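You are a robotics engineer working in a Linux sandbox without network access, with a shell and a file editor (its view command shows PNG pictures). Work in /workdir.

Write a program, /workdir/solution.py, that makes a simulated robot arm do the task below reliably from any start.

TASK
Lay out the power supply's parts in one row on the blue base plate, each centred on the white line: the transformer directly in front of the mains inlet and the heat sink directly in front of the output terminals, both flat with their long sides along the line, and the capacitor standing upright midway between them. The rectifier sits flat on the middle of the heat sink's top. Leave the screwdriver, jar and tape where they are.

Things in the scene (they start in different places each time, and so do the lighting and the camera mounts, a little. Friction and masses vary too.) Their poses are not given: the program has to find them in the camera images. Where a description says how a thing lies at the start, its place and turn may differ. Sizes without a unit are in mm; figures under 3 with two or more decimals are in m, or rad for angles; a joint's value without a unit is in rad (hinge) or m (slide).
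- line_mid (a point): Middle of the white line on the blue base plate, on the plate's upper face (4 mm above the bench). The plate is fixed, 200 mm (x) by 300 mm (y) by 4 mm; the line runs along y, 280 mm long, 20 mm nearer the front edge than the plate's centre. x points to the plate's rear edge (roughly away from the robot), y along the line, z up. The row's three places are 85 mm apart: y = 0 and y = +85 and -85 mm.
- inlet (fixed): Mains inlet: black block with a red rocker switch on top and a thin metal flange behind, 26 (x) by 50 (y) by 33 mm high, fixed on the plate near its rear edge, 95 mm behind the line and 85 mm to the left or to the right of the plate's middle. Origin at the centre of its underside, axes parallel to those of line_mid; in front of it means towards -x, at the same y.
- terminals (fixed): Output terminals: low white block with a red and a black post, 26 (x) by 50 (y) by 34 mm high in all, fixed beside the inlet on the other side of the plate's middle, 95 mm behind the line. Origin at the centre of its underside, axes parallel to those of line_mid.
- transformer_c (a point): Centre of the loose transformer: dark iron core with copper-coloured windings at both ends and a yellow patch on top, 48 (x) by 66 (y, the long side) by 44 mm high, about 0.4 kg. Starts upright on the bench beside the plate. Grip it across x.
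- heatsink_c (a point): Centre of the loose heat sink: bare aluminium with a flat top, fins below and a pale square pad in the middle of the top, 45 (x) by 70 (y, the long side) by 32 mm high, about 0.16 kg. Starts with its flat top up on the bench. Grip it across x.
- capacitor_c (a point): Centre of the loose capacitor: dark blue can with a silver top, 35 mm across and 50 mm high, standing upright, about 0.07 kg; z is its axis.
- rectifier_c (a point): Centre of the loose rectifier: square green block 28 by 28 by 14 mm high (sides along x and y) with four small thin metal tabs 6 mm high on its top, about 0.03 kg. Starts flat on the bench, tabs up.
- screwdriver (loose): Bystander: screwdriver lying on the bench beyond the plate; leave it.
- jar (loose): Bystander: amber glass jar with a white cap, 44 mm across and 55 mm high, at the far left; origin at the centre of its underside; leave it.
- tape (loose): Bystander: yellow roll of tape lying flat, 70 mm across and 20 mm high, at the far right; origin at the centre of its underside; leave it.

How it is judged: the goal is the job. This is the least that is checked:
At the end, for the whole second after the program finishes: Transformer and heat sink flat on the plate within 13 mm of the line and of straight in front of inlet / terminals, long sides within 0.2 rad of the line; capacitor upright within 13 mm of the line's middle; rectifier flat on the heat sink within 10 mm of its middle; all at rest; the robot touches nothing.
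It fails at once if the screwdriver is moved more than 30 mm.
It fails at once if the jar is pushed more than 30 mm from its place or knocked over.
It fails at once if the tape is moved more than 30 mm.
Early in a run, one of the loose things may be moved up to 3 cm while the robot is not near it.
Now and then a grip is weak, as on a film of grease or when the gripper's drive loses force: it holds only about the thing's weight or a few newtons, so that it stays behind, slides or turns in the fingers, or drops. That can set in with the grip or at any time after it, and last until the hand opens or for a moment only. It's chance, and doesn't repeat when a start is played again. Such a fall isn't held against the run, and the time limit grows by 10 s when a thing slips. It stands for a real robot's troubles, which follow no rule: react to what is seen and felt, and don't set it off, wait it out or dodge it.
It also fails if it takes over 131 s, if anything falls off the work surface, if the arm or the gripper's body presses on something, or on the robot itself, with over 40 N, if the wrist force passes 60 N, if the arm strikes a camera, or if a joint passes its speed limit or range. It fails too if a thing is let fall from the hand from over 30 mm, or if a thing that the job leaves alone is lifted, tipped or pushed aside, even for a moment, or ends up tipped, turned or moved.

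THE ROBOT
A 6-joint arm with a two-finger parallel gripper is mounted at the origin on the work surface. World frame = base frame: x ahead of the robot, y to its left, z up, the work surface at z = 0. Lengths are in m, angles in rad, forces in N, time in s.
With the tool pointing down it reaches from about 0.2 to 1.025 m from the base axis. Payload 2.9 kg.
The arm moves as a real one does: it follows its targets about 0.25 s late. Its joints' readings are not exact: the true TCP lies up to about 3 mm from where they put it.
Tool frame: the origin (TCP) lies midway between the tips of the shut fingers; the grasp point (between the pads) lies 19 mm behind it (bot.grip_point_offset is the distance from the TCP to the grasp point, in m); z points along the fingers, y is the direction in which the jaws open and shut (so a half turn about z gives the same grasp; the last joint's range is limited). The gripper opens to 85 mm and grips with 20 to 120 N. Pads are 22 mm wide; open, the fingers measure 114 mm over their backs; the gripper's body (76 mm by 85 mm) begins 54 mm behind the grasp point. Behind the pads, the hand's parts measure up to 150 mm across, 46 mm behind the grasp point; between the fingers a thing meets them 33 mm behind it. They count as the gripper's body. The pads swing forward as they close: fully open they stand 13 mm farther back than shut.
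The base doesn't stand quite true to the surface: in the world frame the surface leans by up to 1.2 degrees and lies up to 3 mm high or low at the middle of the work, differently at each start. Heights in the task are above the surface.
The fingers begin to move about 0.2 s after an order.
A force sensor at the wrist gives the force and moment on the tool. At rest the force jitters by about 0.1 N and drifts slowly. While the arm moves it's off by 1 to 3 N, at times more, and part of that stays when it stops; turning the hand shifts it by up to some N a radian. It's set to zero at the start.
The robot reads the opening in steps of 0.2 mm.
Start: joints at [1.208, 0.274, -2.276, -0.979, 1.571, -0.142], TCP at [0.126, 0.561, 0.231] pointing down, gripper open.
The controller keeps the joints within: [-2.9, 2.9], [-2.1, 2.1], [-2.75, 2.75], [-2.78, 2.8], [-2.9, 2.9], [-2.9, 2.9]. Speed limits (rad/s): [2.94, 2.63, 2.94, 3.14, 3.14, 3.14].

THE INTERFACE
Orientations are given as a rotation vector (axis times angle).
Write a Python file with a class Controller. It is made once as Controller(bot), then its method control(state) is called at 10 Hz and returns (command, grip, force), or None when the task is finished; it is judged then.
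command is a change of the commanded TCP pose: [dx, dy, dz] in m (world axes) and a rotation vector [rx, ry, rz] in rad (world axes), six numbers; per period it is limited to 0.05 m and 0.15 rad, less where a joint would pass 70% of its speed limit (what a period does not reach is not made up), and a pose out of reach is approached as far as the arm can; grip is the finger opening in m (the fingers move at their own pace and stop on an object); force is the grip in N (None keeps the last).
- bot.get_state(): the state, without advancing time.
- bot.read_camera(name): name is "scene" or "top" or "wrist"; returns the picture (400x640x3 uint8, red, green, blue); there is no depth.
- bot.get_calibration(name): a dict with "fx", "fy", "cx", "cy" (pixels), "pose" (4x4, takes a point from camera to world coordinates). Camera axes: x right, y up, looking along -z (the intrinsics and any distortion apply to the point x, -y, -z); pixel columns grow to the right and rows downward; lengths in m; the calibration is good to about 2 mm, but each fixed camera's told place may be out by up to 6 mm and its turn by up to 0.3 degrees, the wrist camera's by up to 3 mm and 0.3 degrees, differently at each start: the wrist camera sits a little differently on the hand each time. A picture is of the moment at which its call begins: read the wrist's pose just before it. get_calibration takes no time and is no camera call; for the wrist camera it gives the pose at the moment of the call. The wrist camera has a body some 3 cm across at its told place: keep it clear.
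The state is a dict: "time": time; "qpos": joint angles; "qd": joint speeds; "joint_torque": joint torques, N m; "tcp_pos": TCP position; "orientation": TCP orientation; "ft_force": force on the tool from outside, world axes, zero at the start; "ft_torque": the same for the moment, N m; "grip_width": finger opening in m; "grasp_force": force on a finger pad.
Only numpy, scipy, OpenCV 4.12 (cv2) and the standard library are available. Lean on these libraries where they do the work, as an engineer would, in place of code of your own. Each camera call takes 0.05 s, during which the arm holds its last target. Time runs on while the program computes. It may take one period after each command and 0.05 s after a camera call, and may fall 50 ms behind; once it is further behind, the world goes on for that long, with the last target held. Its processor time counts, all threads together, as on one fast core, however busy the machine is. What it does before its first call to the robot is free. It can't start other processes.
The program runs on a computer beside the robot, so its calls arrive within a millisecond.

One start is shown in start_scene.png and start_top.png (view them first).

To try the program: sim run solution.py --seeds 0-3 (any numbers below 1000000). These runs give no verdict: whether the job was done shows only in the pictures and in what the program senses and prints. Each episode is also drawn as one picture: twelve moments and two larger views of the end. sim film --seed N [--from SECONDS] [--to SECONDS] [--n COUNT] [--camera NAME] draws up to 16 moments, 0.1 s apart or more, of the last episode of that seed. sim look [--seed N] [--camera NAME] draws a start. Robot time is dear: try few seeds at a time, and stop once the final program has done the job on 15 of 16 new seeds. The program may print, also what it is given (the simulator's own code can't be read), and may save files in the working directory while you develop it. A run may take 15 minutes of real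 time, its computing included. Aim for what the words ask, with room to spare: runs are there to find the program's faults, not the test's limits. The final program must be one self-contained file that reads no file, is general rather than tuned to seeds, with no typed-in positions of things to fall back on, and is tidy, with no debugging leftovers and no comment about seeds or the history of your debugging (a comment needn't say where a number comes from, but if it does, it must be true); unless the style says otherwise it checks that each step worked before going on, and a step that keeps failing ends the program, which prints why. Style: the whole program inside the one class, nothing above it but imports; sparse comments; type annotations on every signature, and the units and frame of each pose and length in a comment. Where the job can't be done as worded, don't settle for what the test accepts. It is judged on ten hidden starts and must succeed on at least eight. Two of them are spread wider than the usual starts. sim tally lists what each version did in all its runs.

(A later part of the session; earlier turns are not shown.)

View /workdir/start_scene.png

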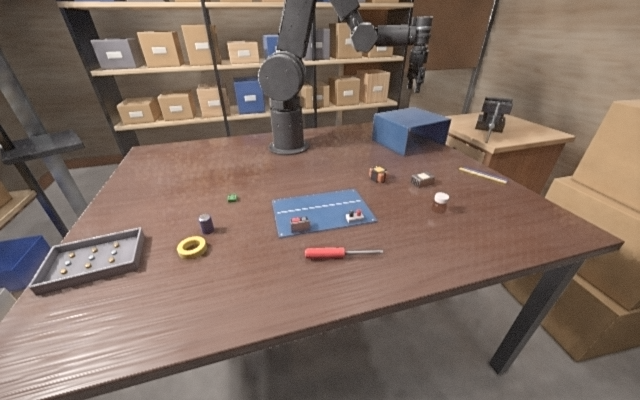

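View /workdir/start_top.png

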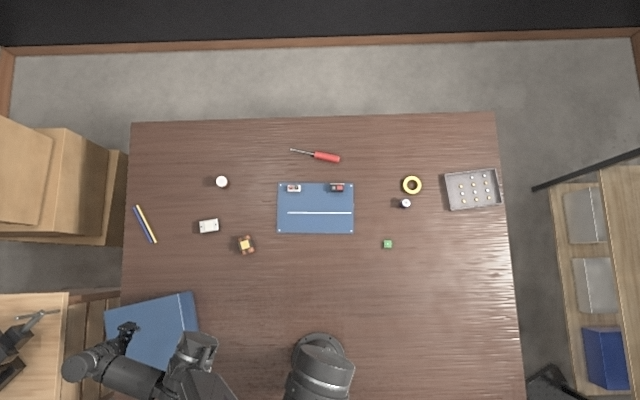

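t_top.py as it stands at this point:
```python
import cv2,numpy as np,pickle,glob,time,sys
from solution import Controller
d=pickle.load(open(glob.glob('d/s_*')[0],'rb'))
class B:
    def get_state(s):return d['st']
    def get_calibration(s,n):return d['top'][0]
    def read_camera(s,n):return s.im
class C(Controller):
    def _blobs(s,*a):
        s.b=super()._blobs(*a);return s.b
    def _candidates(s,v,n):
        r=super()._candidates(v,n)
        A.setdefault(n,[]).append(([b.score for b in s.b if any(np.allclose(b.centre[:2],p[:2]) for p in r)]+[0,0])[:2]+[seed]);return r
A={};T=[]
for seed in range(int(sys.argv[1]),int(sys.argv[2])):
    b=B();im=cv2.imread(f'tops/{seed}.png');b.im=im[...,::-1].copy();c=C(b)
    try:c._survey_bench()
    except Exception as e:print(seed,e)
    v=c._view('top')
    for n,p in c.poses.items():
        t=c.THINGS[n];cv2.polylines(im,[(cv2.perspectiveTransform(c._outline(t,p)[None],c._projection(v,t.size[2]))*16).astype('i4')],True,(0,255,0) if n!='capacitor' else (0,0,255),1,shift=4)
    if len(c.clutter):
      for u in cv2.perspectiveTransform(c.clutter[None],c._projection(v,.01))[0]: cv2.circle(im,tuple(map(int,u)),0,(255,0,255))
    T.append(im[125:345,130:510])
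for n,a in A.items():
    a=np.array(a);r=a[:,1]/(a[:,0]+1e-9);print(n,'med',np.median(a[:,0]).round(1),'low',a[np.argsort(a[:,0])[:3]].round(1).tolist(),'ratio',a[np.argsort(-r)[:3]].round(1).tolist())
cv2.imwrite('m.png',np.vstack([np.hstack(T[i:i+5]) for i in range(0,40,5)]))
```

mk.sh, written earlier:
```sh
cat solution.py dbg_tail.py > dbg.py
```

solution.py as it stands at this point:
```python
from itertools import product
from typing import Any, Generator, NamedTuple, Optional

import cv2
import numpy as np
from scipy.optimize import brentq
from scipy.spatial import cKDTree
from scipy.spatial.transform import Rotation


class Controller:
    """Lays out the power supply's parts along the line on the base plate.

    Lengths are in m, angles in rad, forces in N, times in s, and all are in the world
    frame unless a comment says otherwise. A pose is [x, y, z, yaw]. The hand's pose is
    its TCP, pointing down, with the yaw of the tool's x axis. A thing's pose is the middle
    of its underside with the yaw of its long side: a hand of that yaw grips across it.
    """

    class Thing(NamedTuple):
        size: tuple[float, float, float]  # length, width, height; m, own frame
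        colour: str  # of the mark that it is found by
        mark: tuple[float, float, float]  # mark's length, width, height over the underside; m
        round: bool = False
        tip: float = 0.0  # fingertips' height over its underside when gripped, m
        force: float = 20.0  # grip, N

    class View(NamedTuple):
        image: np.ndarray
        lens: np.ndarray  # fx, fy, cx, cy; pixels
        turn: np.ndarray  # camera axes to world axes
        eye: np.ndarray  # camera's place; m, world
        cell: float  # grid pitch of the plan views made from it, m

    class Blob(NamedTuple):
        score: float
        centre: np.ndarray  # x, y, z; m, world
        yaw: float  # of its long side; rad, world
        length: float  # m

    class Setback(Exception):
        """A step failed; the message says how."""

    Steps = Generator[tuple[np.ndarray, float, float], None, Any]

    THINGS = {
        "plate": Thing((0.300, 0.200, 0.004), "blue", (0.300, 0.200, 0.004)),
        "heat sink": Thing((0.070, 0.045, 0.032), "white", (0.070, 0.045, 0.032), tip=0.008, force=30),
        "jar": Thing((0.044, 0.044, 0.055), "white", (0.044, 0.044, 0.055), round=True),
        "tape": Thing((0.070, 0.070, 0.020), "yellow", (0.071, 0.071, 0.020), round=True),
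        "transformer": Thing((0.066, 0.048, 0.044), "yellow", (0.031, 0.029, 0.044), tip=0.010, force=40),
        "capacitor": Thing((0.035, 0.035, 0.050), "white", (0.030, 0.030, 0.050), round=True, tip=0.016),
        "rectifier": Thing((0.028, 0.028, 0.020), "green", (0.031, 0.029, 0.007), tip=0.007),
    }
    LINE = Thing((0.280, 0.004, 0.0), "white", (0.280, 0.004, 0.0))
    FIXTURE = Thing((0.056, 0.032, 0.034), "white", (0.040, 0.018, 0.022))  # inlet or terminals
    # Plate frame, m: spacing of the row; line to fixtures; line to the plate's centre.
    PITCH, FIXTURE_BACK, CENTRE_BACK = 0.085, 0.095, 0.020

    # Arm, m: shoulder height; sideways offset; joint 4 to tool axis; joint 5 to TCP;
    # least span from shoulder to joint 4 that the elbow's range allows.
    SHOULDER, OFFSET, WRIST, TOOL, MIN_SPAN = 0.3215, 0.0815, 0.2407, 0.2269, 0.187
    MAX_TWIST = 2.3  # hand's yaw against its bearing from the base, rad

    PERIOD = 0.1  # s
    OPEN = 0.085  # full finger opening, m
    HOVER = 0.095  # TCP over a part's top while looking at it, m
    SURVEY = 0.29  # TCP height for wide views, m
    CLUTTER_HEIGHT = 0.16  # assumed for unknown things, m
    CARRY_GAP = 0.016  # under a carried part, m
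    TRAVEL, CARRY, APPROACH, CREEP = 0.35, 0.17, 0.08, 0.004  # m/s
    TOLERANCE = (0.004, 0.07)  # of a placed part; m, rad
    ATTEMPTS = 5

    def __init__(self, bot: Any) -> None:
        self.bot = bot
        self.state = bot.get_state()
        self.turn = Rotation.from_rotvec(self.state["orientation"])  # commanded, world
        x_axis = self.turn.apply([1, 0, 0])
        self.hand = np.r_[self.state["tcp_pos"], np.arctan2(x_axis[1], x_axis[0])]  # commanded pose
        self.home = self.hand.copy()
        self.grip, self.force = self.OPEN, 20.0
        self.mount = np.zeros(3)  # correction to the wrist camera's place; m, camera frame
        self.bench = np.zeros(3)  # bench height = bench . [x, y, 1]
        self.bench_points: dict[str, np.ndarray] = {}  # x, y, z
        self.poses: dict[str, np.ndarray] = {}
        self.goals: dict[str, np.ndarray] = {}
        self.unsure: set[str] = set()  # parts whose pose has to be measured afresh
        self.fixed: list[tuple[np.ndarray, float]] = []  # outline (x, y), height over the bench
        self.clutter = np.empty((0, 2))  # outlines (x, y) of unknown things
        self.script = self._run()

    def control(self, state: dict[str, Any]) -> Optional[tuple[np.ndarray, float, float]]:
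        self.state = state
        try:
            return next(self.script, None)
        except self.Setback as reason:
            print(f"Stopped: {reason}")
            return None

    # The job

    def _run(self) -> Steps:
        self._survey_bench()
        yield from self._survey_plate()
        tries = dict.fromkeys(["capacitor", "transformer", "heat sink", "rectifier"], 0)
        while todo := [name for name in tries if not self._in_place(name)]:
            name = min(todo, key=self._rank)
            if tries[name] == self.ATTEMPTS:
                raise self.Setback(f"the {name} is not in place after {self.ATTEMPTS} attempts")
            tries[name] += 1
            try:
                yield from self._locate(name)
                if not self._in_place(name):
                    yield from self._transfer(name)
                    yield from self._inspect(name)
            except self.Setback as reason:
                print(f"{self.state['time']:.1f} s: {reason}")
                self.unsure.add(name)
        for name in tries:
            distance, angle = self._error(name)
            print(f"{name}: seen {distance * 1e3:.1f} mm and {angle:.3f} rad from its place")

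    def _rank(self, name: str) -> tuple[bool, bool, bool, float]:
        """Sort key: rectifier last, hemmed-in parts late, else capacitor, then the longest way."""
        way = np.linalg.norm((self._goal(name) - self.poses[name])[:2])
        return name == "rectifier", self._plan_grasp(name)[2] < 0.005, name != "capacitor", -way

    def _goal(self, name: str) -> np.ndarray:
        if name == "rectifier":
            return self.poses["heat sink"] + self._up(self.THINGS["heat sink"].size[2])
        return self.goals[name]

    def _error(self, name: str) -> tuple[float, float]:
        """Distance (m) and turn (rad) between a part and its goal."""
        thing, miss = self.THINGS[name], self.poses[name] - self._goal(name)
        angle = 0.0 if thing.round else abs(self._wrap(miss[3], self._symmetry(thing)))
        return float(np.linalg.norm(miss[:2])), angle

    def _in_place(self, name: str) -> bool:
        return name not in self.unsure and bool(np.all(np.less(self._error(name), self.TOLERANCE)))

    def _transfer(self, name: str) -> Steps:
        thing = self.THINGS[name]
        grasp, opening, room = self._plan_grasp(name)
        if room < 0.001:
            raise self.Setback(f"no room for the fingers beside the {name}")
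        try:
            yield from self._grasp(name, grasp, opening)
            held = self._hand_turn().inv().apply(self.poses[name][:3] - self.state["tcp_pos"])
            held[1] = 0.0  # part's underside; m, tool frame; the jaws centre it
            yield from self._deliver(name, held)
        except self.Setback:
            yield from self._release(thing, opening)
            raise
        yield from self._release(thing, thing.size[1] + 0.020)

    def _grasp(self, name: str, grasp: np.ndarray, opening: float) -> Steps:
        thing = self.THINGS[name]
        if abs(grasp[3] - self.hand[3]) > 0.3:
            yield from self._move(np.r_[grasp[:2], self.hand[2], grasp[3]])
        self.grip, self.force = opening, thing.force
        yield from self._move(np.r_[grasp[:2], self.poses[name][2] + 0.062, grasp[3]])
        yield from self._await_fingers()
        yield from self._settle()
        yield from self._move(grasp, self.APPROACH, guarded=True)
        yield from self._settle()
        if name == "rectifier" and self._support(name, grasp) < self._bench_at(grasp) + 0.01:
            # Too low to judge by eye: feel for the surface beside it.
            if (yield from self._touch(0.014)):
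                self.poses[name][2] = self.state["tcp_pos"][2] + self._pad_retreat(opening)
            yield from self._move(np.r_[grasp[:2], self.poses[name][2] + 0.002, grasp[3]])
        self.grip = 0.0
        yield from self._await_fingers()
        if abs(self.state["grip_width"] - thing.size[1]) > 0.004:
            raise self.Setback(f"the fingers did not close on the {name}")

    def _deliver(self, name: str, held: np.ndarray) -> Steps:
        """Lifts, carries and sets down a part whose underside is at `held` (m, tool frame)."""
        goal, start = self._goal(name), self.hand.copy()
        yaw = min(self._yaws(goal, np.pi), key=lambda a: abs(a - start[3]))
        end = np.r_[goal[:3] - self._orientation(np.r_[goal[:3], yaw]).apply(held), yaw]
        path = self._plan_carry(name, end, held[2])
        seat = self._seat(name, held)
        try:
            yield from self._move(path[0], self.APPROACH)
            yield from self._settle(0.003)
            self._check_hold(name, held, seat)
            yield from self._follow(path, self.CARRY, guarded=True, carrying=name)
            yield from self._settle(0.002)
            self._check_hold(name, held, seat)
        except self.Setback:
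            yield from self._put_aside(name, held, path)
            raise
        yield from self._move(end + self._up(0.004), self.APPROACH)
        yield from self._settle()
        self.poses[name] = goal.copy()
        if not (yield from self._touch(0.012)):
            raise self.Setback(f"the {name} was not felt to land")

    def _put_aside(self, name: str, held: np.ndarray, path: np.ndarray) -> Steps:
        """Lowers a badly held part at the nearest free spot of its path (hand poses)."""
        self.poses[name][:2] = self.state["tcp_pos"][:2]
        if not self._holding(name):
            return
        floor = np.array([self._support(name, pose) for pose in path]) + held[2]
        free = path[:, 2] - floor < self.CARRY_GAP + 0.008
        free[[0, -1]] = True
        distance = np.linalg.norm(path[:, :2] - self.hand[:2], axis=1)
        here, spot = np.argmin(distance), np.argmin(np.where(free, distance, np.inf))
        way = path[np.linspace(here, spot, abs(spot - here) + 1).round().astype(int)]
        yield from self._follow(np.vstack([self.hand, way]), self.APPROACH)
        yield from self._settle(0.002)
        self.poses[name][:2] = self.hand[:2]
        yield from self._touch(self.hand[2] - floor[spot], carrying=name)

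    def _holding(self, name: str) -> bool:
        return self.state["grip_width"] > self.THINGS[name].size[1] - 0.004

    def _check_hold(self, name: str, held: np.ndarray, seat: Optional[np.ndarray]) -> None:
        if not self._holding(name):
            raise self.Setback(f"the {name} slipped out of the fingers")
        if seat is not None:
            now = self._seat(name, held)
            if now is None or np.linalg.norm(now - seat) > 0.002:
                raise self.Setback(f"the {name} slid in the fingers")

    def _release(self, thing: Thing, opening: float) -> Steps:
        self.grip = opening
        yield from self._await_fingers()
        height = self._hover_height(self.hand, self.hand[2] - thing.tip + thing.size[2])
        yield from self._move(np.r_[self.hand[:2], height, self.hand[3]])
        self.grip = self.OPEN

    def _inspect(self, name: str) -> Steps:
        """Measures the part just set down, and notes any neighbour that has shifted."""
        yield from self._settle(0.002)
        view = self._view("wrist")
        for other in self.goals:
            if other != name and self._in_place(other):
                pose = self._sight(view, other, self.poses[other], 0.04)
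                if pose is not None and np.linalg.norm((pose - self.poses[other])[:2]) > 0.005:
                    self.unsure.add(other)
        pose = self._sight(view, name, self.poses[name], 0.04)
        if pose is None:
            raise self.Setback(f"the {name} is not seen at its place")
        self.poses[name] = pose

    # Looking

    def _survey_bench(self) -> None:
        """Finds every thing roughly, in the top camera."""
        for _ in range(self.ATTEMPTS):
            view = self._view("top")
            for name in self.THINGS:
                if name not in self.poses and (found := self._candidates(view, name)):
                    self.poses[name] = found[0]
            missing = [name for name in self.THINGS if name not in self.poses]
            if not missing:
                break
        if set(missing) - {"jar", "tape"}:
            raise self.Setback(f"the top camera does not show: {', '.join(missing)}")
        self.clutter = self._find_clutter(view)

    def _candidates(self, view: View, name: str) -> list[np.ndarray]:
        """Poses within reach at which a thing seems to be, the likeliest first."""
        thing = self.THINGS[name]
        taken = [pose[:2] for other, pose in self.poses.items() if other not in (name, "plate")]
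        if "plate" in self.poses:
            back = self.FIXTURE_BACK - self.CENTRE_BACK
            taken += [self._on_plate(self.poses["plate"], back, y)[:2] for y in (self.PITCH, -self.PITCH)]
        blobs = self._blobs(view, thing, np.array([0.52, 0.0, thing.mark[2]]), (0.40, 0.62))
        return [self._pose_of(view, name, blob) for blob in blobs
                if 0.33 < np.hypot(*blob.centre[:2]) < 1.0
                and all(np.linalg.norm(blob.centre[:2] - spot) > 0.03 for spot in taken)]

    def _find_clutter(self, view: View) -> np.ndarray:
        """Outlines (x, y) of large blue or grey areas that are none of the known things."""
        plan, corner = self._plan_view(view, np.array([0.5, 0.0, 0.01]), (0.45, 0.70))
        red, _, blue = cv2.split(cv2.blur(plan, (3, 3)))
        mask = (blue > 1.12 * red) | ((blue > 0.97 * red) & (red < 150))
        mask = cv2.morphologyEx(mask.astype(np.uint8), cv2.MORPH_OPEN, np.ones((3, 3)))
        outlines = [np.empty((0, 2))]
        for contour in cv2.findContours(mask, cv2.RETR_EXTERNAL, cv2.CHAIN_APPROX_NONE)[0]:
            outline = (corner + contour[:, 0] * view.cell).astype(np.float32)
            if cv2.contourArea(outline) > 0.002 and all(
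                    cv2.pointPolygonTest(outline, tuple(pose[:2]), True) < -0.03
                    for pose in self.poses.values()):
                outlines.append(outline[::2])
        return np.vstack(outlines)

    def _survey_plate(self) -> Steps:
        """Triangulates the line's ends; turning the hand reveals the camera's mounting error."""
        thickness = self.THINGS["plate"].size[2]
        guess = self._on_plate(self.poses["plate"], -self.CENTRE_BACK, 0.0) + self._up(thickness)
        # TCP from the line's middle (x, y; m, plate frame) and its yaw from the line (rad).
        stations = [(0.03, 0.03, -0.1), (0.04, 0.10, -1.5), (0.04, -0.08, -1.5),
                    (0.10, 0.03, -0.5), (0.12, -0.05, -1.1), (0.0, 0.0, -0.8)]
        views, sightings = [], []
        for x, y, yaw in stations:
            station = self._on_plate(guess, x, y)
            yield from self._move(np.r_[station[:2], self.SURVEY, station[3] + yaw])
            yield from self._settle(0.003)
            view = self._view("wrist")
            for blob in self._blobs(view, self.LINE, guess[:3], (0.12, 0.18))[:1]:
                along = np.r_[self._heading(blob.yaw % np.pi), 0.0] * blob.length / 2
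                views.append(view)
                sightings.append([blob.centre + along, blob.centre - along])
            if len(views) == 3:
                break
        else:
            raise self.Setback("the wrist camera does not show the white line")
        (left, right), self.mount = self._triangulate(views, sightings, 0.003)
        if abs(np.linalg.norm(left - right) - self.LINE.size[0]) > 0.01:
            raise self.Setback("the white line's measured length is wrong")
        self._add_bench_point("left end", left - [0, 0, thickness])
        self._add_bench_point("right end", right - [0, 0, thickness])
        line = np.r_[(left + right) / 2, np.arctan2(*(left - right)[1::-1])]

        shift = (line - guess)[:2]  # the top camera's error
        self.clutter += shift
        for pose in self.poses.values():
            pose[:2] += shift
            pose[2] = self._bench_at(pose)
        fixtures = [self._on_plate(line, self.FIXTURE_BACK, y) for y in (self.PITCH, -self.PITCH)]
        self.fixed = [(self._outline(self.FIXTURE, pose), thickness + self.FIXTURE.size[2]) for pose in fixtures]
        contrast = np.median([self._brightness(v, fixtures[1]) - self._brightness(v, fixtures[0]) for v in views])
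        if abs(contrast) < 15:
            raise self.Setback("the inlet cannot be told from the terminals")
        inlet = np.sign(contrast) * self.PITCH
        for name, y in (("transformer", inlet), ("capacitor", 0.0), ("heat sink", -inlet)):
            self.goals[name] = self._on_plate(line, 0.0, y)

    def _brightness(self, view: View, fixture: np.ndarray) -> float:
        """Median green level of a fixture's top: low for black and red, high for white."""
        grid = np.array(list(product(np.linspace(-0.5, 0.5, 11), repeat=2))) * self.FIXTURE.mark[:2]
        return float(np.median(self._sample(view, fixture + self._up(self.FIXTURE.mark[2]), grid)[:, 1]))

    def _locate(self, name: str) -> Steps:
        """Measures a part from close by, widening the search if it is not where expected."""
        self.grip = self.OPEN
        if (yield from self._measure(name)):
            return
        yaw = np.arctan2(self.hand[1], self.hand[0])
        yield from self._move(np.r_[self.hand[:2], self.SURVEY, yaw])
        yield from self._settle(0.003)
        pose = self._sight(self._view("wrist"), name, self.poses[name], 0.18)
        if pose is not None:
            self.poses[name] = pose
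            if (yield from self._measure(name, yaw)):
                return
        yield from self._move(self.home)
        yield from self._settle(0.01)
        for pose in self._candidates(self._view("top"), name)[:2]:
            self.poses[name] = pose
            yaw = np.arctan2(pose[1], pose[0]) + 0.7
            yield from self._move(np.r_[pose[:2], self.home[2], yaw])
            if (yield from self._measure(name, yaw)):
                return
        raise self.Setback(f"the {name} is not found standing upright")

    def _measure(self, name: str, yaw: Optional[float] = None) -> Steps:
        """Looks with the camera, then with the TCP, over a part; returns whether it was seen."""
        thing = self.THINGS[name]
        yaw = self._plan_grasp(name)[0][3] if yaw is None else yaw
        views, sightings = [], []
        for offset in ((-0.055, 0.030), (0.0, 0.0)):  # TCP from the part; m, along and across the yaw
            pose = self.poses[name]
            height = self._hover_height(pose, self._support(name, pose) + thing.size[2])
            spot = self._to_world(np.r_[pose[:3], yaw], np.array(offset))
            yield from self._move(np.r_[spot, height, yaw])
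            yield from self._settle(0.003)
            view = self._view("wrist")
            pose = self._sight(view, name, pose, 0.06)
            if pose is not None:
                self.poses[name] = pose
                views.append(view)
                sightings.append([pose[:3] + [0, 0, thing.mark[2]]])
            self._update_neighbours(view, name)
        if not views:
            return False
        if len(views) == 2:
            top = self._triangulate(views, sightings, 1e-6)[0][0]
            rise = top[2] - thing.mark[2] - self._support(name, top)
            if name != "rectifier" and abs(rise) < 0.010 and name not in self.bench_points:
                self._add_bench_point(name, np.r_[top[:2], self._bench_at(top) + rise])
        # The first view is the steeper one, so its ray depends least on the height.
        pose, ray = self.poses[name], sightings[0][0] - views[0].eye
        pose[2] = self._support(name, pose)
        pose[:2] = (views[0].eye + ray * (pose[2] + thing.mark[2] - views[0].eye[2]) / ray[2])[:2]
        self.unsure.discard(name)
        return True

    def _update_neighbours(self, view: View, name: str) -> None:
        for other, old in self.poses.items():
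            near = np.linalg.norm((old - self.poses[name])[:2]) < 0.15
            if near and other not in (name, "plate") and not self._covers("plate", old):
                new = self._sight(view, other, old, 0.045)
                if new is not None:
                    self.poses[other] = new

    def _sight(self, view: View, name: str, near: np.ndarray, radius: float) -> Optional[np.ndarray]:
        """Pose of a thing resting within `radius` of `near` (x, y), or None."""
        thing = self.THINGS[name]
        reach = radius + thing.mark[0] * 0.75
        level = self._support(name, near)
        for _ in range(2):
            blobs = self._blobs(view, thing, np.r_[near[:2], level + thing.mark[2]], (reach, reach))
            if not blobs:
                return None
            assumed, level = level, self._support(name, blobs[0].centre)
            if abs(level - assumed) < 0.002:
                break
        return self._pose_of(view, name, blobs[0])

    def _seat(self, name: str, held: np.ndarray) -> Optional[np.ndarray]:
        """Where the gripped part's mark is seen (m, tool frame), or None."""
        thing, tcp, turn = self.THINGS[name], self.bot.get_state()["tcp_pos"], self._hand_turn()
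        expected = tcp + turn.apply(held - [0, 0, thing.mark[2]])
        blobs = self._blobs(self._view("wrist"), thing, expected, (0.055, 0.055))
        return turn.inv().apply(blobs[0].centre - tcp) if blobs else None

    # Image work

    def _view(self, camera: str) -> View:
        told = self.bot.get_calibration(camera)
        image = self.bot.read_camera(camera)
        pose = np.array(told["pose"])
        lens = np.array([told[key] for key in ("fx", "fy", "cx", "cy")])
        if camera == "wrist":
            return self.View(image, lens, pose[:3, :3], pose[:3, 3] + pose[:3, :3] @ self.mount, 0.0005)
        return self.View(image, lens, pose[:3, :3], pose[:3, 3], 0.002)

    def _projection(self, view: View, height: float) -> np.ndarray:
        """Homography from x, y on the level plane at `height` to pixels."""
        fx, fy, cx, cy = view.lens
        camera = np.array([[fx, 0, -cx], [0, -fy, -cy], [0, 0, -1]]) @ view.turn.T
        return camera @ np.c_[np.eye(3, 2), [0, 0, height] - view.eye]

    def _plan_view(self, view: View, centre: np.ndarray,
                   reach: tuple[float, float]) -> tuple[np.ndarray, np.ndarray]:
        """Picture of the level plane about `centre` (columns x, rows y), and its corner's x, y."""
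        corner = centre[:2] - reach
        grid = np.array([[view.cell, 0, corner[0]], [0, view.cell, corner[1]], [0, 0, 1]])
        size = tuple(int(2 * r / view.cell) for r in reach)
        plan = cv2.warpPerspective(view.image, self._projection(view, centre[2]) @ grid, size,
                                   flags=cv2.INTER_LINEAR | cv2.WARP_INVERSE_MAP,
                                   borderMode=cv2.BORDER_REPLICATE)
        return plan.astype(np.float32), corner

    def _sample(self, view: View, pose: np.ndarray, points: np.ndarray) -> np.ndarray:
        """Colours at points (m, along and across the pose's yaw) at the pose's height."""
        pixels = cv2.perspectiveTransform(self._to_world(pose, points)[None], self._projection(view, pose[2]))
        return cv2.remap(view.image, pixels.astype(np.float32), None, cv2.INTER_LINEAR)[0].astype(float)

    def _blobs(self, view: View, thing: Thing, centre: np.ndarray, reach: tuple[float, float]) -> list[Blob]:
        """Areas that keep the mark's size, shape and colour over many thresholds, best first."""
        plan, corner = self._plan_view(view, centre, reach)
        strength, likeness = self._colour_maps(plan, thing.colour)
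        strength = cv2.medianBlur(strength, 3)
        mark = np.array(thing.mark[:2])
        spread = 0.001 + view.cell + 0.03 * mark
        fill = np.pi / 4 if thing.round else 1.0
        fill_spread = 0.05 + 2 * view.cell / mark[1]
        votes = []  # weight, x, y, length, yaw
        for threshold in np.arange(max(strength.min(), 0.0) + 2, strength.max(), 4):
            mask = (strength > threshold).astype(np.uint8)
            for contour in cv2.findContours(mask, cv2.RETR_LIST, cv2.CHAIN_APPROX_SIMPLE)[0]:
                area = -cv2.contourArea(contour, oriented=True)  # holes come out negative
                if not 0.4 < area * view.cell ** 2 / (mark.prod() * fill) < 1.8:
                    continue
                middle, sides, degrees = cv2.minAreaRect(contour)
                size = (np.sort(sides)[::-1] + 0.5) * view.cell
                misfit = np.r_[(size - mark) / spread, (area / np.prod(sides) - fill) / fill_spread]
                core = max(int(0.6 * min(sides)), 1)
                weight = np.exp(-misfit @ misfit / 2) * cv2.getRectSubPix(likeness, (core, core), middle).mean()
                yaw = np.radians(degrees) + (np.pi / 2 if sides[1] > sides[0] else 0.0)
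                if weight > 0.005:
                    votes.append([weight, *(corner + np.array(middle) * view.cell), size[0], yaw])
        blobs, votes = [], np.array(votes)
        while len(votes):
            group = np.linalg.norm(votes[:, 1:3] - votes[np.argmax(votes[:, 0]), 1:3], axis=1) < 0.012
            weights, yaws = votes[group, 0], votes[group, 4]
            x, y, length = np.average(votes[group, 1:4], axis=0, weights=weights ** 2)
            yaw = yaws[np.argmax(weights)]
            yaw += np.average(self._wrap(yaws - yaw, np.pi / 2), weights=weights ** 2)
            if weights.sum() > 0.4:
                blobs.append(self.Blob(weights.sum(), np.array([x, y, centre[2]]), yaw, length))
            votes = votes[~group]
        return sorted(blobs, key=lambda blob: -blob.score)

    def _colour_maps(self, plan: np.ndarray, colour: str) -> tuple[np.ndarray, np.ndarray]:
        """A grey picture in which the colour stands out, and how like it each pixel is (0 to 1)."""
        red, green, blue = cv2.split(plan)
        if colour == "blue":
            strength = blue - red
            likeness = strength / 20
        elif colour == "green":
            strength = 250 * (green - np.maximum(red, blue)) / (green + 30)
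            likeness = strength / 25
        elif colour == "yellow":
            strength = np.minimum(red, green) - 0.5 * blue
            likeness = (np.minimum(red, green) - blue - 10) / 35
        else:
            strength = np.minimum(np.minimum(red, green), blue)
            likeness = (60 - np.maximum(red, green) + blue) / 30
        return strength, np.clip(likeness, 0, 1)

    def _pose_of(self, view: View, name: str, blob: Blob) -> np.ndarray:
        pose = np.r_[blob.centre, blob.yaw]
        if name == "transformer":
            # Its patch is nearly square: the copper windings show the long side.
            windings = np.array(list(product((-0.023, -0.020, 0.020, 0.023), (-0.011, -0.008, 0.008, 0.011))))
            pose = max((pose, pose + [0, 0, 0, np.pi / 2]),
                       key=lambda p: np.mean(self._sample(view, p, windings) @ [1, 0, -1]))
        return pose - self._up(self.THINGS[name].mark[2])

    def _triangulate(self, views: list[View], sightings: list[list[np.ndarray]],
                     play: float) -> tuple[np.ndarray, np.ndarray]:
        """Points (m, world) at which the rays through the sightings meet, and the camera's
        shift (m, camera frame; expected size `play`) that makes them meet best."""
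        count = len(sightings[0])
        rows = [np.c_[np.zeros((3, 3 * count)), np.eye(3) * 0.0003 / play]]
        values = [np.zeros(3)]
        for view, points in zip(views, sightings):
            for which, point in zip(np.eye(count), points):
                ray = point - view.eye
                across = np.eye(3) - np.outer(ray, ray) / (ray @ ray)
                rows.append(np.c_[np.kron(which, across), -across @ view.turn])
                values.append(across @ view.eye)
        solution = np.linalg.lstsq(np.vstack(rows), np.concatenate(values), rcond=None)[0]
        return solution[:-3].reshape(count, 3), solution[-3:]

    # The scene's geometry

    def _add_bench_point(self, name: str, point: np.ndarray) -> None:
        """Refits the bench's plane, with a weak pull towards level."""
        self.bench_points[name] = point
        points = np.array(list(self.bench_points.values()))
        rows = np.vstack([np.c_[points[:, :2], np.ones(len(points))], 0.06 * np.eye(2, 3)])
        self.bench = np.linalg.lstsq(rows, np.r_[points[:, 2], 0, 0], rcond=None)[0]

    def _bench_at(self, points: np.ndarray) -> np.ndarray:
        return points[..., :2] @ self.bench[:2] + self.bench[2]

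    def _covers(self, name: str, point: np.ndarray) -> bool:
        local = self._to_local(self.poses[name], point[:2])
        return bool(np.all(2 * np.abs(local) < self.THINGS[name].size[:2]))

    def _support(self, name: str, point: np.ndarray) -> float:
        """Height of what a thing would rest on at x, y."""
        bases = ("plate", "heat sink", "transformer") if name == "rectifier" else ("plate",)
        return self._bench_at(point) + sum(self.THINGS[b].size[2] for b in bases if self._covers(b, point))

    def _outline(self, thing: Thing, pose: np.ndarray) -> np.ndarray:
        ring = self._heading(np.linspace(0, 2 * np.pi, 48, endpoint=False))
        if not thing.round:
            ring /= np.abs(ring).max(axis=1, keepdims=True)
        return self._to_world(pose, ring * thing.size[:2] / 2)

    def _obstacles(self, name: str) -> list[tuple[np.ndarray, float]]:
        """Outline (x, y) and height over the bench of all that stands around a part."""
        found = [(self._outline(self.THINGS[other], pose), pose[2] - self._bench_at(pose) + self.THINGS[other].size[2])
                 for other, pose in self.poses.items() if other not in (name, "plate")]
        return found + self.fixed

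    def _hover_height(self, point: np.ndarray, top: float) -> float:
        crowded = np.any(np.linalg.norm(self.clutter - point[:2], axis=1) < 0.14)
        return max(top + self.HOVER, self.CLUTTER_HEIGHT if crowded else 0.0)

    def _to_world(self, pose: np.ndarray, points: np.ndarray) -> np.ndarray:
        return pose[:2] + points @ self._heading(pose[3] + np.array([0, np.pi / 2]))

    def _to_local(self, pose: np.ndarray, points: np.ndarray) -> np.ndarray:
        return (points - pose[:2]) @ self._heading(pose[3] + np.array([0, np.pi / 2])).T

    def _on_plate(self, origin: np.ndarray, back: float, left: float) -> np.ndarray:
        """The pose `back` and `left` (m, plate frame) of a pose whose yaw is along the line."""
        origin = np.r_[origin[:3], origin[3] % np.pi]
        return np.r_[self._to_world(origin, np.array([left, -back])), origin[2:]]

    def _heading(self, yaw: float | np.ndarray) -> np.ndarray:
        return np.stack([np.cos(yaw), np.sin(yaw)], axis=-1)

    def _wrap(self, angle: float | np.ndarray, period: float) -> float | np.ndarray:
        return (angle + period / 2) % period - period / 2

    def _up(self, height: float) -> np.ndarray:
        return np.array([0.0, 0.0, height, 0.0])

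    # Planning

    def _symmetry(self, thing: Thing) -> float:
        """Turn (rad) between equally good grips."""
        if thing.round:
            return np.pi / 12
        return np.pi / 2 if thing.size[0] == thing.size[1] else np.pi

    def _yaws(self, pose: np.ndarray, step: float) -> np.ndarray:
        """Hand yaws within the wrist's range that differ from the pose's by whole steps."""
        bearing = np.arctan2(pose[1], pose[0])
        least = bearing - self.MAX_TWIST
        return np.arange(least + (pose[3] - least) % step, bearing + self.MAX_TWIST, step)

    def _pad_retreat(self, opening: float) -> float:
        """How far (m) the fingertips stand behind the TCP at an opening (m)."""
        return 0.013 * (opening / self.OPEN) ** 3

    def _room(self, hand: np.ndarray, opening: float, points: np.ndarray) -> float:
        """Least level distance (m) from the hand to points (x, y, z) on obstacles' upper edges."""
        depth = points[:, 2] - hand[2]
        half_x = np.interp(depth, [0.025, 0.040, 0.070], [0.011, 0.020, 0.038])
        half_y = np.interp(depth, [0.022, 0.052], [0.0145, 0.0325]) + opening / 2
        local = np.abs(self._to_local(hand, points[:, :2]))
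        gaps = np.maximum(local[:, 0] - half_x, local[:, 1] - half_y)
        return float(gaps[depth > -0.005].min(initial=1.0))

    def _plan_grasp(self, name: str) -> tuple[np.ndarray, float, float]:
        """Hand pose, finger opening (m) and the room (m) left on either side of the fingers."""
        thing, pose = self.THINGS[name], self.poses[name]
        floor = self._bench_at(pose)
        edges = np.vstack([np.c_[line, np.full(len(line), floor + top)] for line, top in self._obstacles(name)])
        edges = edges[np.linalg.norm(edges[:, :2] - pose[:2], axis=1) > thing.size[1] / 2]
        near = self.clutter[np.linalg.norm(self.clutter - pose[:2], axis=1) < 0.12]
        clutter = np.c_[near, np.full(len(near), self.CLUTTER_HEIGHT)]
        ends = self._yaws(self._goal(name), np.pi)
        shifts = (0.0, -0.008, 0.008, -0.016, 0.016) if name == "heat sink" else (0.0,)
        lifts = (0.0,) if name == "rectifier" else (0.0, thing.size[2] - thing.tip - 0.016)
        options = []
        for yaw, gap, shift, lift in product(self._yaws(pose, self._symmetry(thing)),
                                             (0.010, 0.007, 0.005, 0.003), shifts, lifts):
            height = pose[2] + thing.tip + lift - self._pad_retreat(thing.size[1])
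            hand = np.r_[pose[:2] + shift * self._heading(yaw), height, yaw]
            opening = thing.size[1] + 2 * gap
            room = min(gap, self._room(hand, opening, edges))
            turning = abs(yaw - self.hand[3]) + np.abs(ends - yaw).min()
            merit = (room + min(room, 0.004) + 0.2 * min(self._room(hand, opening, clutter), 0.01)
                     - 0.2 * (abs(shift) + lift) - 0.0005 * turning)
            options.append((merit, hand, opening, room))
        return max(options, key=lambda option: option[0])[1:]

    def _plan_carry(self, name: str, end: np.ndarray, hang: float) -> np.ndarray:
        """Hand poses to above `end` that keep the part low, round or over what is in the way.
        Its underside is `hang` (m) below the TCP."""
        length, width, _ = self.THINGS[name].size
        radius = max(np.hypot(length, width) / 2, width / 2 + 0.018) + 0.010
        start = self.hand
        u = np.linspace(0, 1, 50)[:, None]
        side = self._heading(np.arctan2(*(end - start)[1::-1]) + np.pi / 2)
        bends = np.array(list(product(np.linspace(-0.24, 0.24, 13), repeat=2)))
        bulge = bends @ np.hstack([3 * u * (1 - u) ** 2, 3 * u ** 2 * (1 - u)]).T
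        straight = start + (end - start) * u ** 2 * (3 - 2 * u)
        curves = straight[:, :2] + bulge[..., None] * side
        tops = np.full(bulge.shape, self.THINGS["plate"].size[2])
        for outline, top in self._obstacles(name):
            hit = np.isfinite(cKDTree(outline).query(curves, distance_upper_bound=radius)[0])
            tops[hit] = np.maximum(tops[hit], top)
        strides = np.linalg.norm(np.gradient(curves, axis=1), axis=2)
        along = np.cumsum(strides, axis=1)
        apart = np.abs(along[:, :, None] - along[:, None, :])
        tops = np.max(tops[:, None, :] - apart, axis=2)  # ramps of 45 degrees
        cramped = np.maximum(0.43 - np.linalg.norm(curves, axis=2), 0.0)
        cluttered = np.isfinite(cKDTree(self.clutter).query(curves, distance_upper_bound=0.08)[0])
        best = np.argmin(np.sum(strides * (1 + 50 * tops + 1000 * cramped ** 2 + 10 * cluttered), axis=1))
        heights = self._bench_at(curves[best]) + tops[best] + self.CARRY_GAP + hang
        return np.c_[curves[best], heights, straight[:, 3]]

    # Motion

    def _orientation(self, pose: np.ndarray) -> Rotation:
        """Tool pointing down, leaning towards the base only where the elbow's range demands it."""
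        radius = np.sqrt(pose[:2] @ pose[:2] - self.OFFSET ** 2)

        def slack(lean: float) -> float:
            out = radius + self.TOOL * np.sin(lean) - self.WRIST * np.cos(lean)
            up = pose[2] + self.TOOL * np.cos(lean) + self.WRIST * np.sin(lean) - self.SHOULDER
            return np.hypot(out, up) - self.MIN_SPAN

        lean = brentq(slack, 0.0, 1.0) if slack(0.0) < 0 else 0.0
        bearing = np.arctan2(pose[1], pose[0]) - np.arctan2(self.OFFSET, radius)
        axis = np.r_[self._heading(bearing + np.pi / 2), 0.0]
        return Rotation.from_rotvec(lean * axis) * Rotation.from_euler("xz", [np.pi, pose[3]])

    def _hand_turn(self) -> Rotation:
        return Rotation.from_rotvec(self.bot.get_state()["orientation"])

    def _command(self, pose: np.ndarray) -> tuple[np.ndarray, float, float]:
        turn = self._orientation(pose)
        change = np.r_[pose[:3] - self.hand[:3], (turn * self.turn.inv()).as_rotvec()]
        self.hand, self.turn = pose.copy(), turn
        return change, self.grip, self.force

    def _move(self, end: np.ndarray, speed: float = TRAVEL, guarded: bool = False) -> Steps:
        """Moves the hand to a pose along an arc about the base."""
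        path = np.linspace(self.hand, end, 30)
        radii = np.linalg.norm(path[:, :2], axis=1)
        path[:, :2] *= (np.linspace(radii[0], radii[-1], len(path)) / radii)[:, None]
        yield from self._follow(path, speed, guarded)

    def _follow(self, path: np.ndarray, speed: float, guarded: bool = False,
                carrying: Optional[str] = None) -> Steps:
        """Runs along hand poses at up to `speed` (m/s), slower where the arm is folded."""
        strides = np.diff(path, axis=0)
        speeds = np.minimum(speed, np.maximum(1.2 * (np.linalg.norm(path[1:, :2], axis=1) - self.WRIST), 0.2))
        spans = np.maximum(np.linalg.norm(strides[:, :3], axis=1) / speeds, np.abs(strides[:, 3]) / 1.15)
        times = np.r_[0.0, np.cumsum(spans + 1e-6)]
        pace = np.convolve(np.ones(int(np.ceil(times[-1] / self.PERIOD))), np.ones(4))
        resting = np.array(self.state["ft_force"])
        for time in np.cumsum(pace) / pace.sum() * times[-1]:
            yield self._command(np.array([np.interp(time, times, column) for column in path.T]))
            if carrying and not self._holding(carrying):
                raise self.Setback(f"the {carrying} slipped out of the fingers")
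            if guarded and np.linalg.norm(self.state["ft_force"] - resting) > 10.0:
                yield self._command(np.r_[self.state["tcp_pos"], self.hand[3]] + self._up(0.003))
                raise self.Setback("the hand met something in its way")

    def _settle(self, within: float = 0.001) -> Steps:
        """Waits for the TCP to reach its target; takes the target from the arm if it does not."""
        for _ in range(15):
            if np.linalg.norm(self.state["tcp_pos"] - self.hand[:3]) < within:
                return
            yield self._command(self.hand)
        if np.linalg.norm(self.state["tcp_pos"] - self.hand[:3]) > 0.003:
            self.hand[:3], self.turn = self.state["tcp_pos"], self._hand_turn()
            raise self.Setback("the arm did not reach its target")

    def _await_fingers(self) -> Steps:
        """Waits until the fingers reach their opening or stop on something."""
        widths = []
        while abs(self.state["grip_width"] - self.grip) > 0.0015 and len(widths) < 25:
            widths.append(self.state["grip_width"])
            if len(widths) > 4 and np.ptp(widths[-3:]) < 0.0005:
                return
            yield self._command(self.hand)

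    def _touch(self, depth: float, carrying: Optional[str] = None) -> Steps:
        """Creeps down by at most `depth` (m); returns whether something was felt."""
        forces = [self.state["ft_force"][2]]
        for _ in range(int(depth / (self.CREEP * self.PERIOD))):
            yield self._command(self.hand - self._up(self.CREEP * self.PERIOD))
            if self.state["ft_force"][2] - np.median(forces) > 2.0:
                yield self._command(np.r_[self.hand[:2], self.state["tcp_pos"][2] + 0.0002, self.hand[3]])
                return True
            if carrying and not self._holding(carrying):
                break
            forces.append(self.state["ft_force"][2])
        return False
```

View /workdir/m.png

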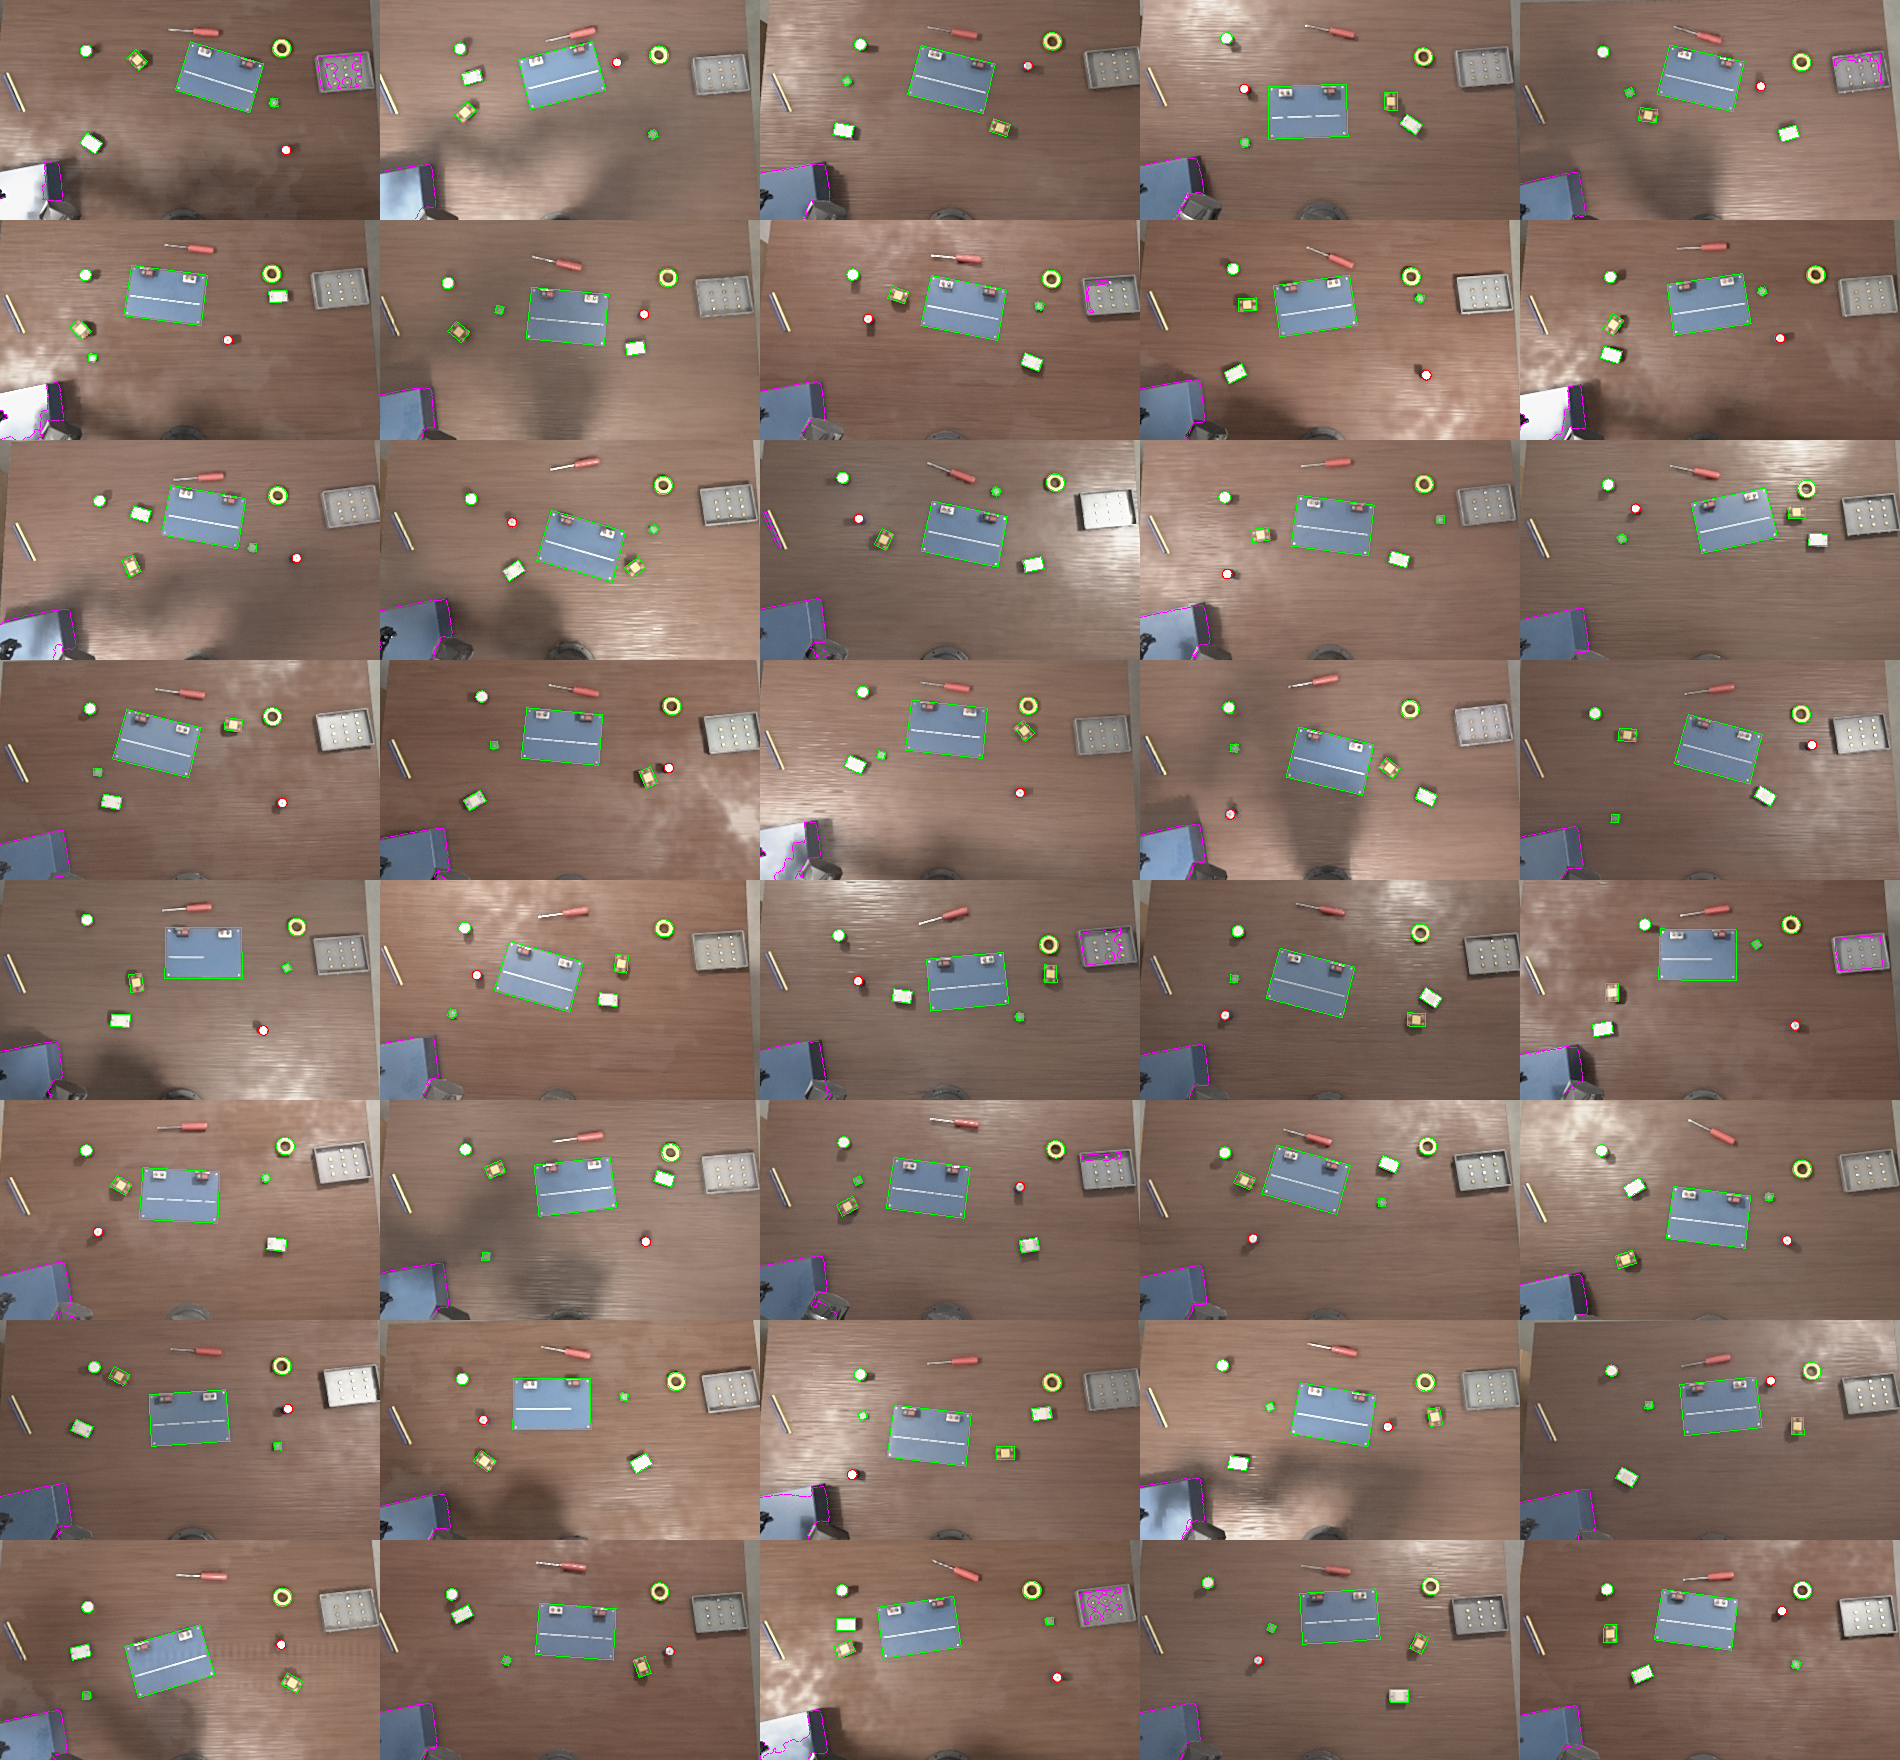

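```bash
cd /workdir; cat > ed.py <<'E'
def edit(*pairs):
    s=open('/workdir/solution.py').read()
    for a,b in pairs:
        assert s.count(a)==1,(s.count(a),a)
        s=s.replace(a,b)
    open('/workdir/solution.py','w').write(s)
E
python3 - <<'E'
from ed import edit
edit(
('''        spread = 0.001 + view.cell + 0.03 * mark
''','''        blur = view.cell * (1 if thing.colour in ("white", "yellow") else 2)  # hue is less sharp
        spread = 0.001 + blur + 0.03 * mark
'''),
("fill_spread = 0.05 + 2 * view.cell / mark[1]","fill_spread = 0.06 + 2 * blur / mark[1]"),
("weights.sum() > 0.4","weights.sum() > 0.3"),
('''        "transformer": Thing(''','''        "screwdriver": Thing((0.195, 0.026, 0.026), "red", (0.100, 0.026, 0.013)),
        "transformer": Thing('''),
('''        elif colour == "green":''','''        elif colour == "red":
            strength = red - green
            likeness = (strength - 50) / 30
        elif colour == "green":'''),
('''        return pose - self._up(self.THINGS[name].mark[2])''','''        elif name == "screwdriver":
            # Found by its handle: the shaft is the bright ridge at one end.
            strip = np.array(list(product(np.linspace(0.06, 0.13, 15), np.linspace(-0.012, 0.012, 13))))

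            def ridge(p: np.ndarray) -> float:
                blue = self._sample(view, p, strip)[:, 2].reshape(15, 13)
                return np.percentile(np.ptp(blue, axis=1), 25)

            pose = max((pose, pose + [0, 0, 0, np.pi]), key=ridge)
            pose[:2] += self._heading(pose[3]) * (thing.size[0] - thing.mark[0]) / 2
        return pose - self._up(thing.mark[2])'''),
("        pose = np.r_[blob.centre, blob.yaw]","        thing, pose = self.THINGS[name], np.r_[blob.centre, blob.yaw]"),
('''        mask = (blue > 1.12 * red) | ((blue > 0.97 * red) & (red < 150))
        mask = cv2.morphologyEx(mask.astype''','''        mask = cv2.morphologyEx((blue > 1.05 * red).astype'''),
("large blue or grey areas","large bluish areas"),
)
E
python3 t_top.py 0 60; sh mk.sh; sim run dbg.py --seeds 0-0
```

```text
plate med 3.5 low [[1.2, 0.0, 41.0], [1.9, 0.0, 21.0], [2.0, 0.0, 38.0]] ratio [[4.4, 0.0, 0.0], [4.6, 0.0, 1.0], [3.6, 0.0, 2.0]]
heat sink med 15.6 low [[9.7, 0.0, 32.0], [11.3, 0.0, 44.0], [12.0, 0.0, 12.0]] ratio [[15.7, 0.4, 33.0], [17.0, 0.0, 0.0], [19.1, 0.0, 2.0]]
jar med 17.9 low [[2.5, 0.0, 47.0], [6.0, 0.0, 3.0], [7.0, 0.0, 32.0]] ratio [[19.9, 1.7, 24.0], [22.6, 1.2, 37.0], [18.3, 0.9, 57.0]]
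tape med 8.8 low [[4.0, 0.0, 14.0], [4.0, 0.0, 28.0], [4.0, 0.0, 39.0]] ratio [[10.7, 0.0, 0.0], [10.1, 0.0, 1.0], [7.4, 0.0, 2.0]]
screwdriver med 0.0 low [[0, 0, 0], [0, 0, 1], [0, 0, 2]] ratio [[0, 0, 0], [0, 0, 1], [0, 0, 2]]
transformer med 5.7 low [[2.8, 0.0, 24.0], [3.4, 0.0, 37.0], [4.0, 0.0, 55.0]] ratio [[6.0, 0.0, 0.0], [5.8, 0.0, 1.0], [5.6, 0.0, 2.0]]
capacitor med 19.2 low [[10.5, 2.4, 58.0], [13.3, 4.2, 18.0], [13.6, 3.9, 38.0]] ratio [[18.1, 12.7, 5.0], [13.3, 4.2, 18.0], [16.5, 5.1, 53.0]]
rectifier med 4.2 low [[1.2, 0.0, 32.0], [2.3, 0.0, 5.0], [3.3, 0.0, 35.0]] ratio [[3.6, 0.0, 0.0], [3.6, 0.0, 1.0], [3.4, 0.0, 2.0]]
seed 0: ran (73.72 s, 0.12 s of it while the program computed)
  peaks (forces smoothed over 0.04 s; joint_speed as a share of its limit): {'wrist_N': 14.13, 'joint_speed': 0.37}
  printed:
    [7.1] line 0.2799 [11.6 10.2] mount [1.3 2.4 1.4]
    [10.2] grasp capacitor [ 317.9 -378.    19.     4. ] open 55 room 10.0 dz -1.8/-0.1 [25.1, 22.8]
    [20.1]   touch True 4.1 [0.2 1.7] sc11 w34.4 f21 [0.  1.7] sc10 w34.4 f20 [0.9 1.9] sc6 w34.4 f20
    [25.6] grasp heat sink [344.  359.   16.1  58. ] open 65 room 10.0 dz 3.6/0.2 [23.4, 16.5]
    [36.6]   touch True 5.2 None sc0 w44.5 f31
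    [40.6] grasp transformer [652.7 183.4  17.6  45. ] open 68 room 10.0 dz 0.8/0.4 [11.3, 12.3]
    [51.5]   touch True 5.3 [0.9 1.3] sc5 w47.5 f42 [0.9 1.3] sc5 w47.5 f42 [0.9 1.4] sc5 w47.5 f42
    [55.6] grasp rectifier [ 496.3 -343.6   11.5   54.7] open 48 room 10.0  [8.5, 8.4]
    [62.8]   touch False 14.0
    [70.7]   touch True 3.3 [0.6 0.4] sc3 w27.1 f23 [0.7 0.3] sc3 w27.1 f23 [0.1 0.1] sc3 w27.1 f23
    capacitor: seen 1.2 mm and 0.000 rad from its place
    transformer: seen 1.5 mm and 0.003 rad from its place
    heat sink: seen 1.6 mm and 0.004 rad from its place
    rectifier: seen 0.7 mm and 0.006 rad from its place
    key 87653510
seed 0 drawn, picture: /workdir/pics/film_9_0.png
1 run
```

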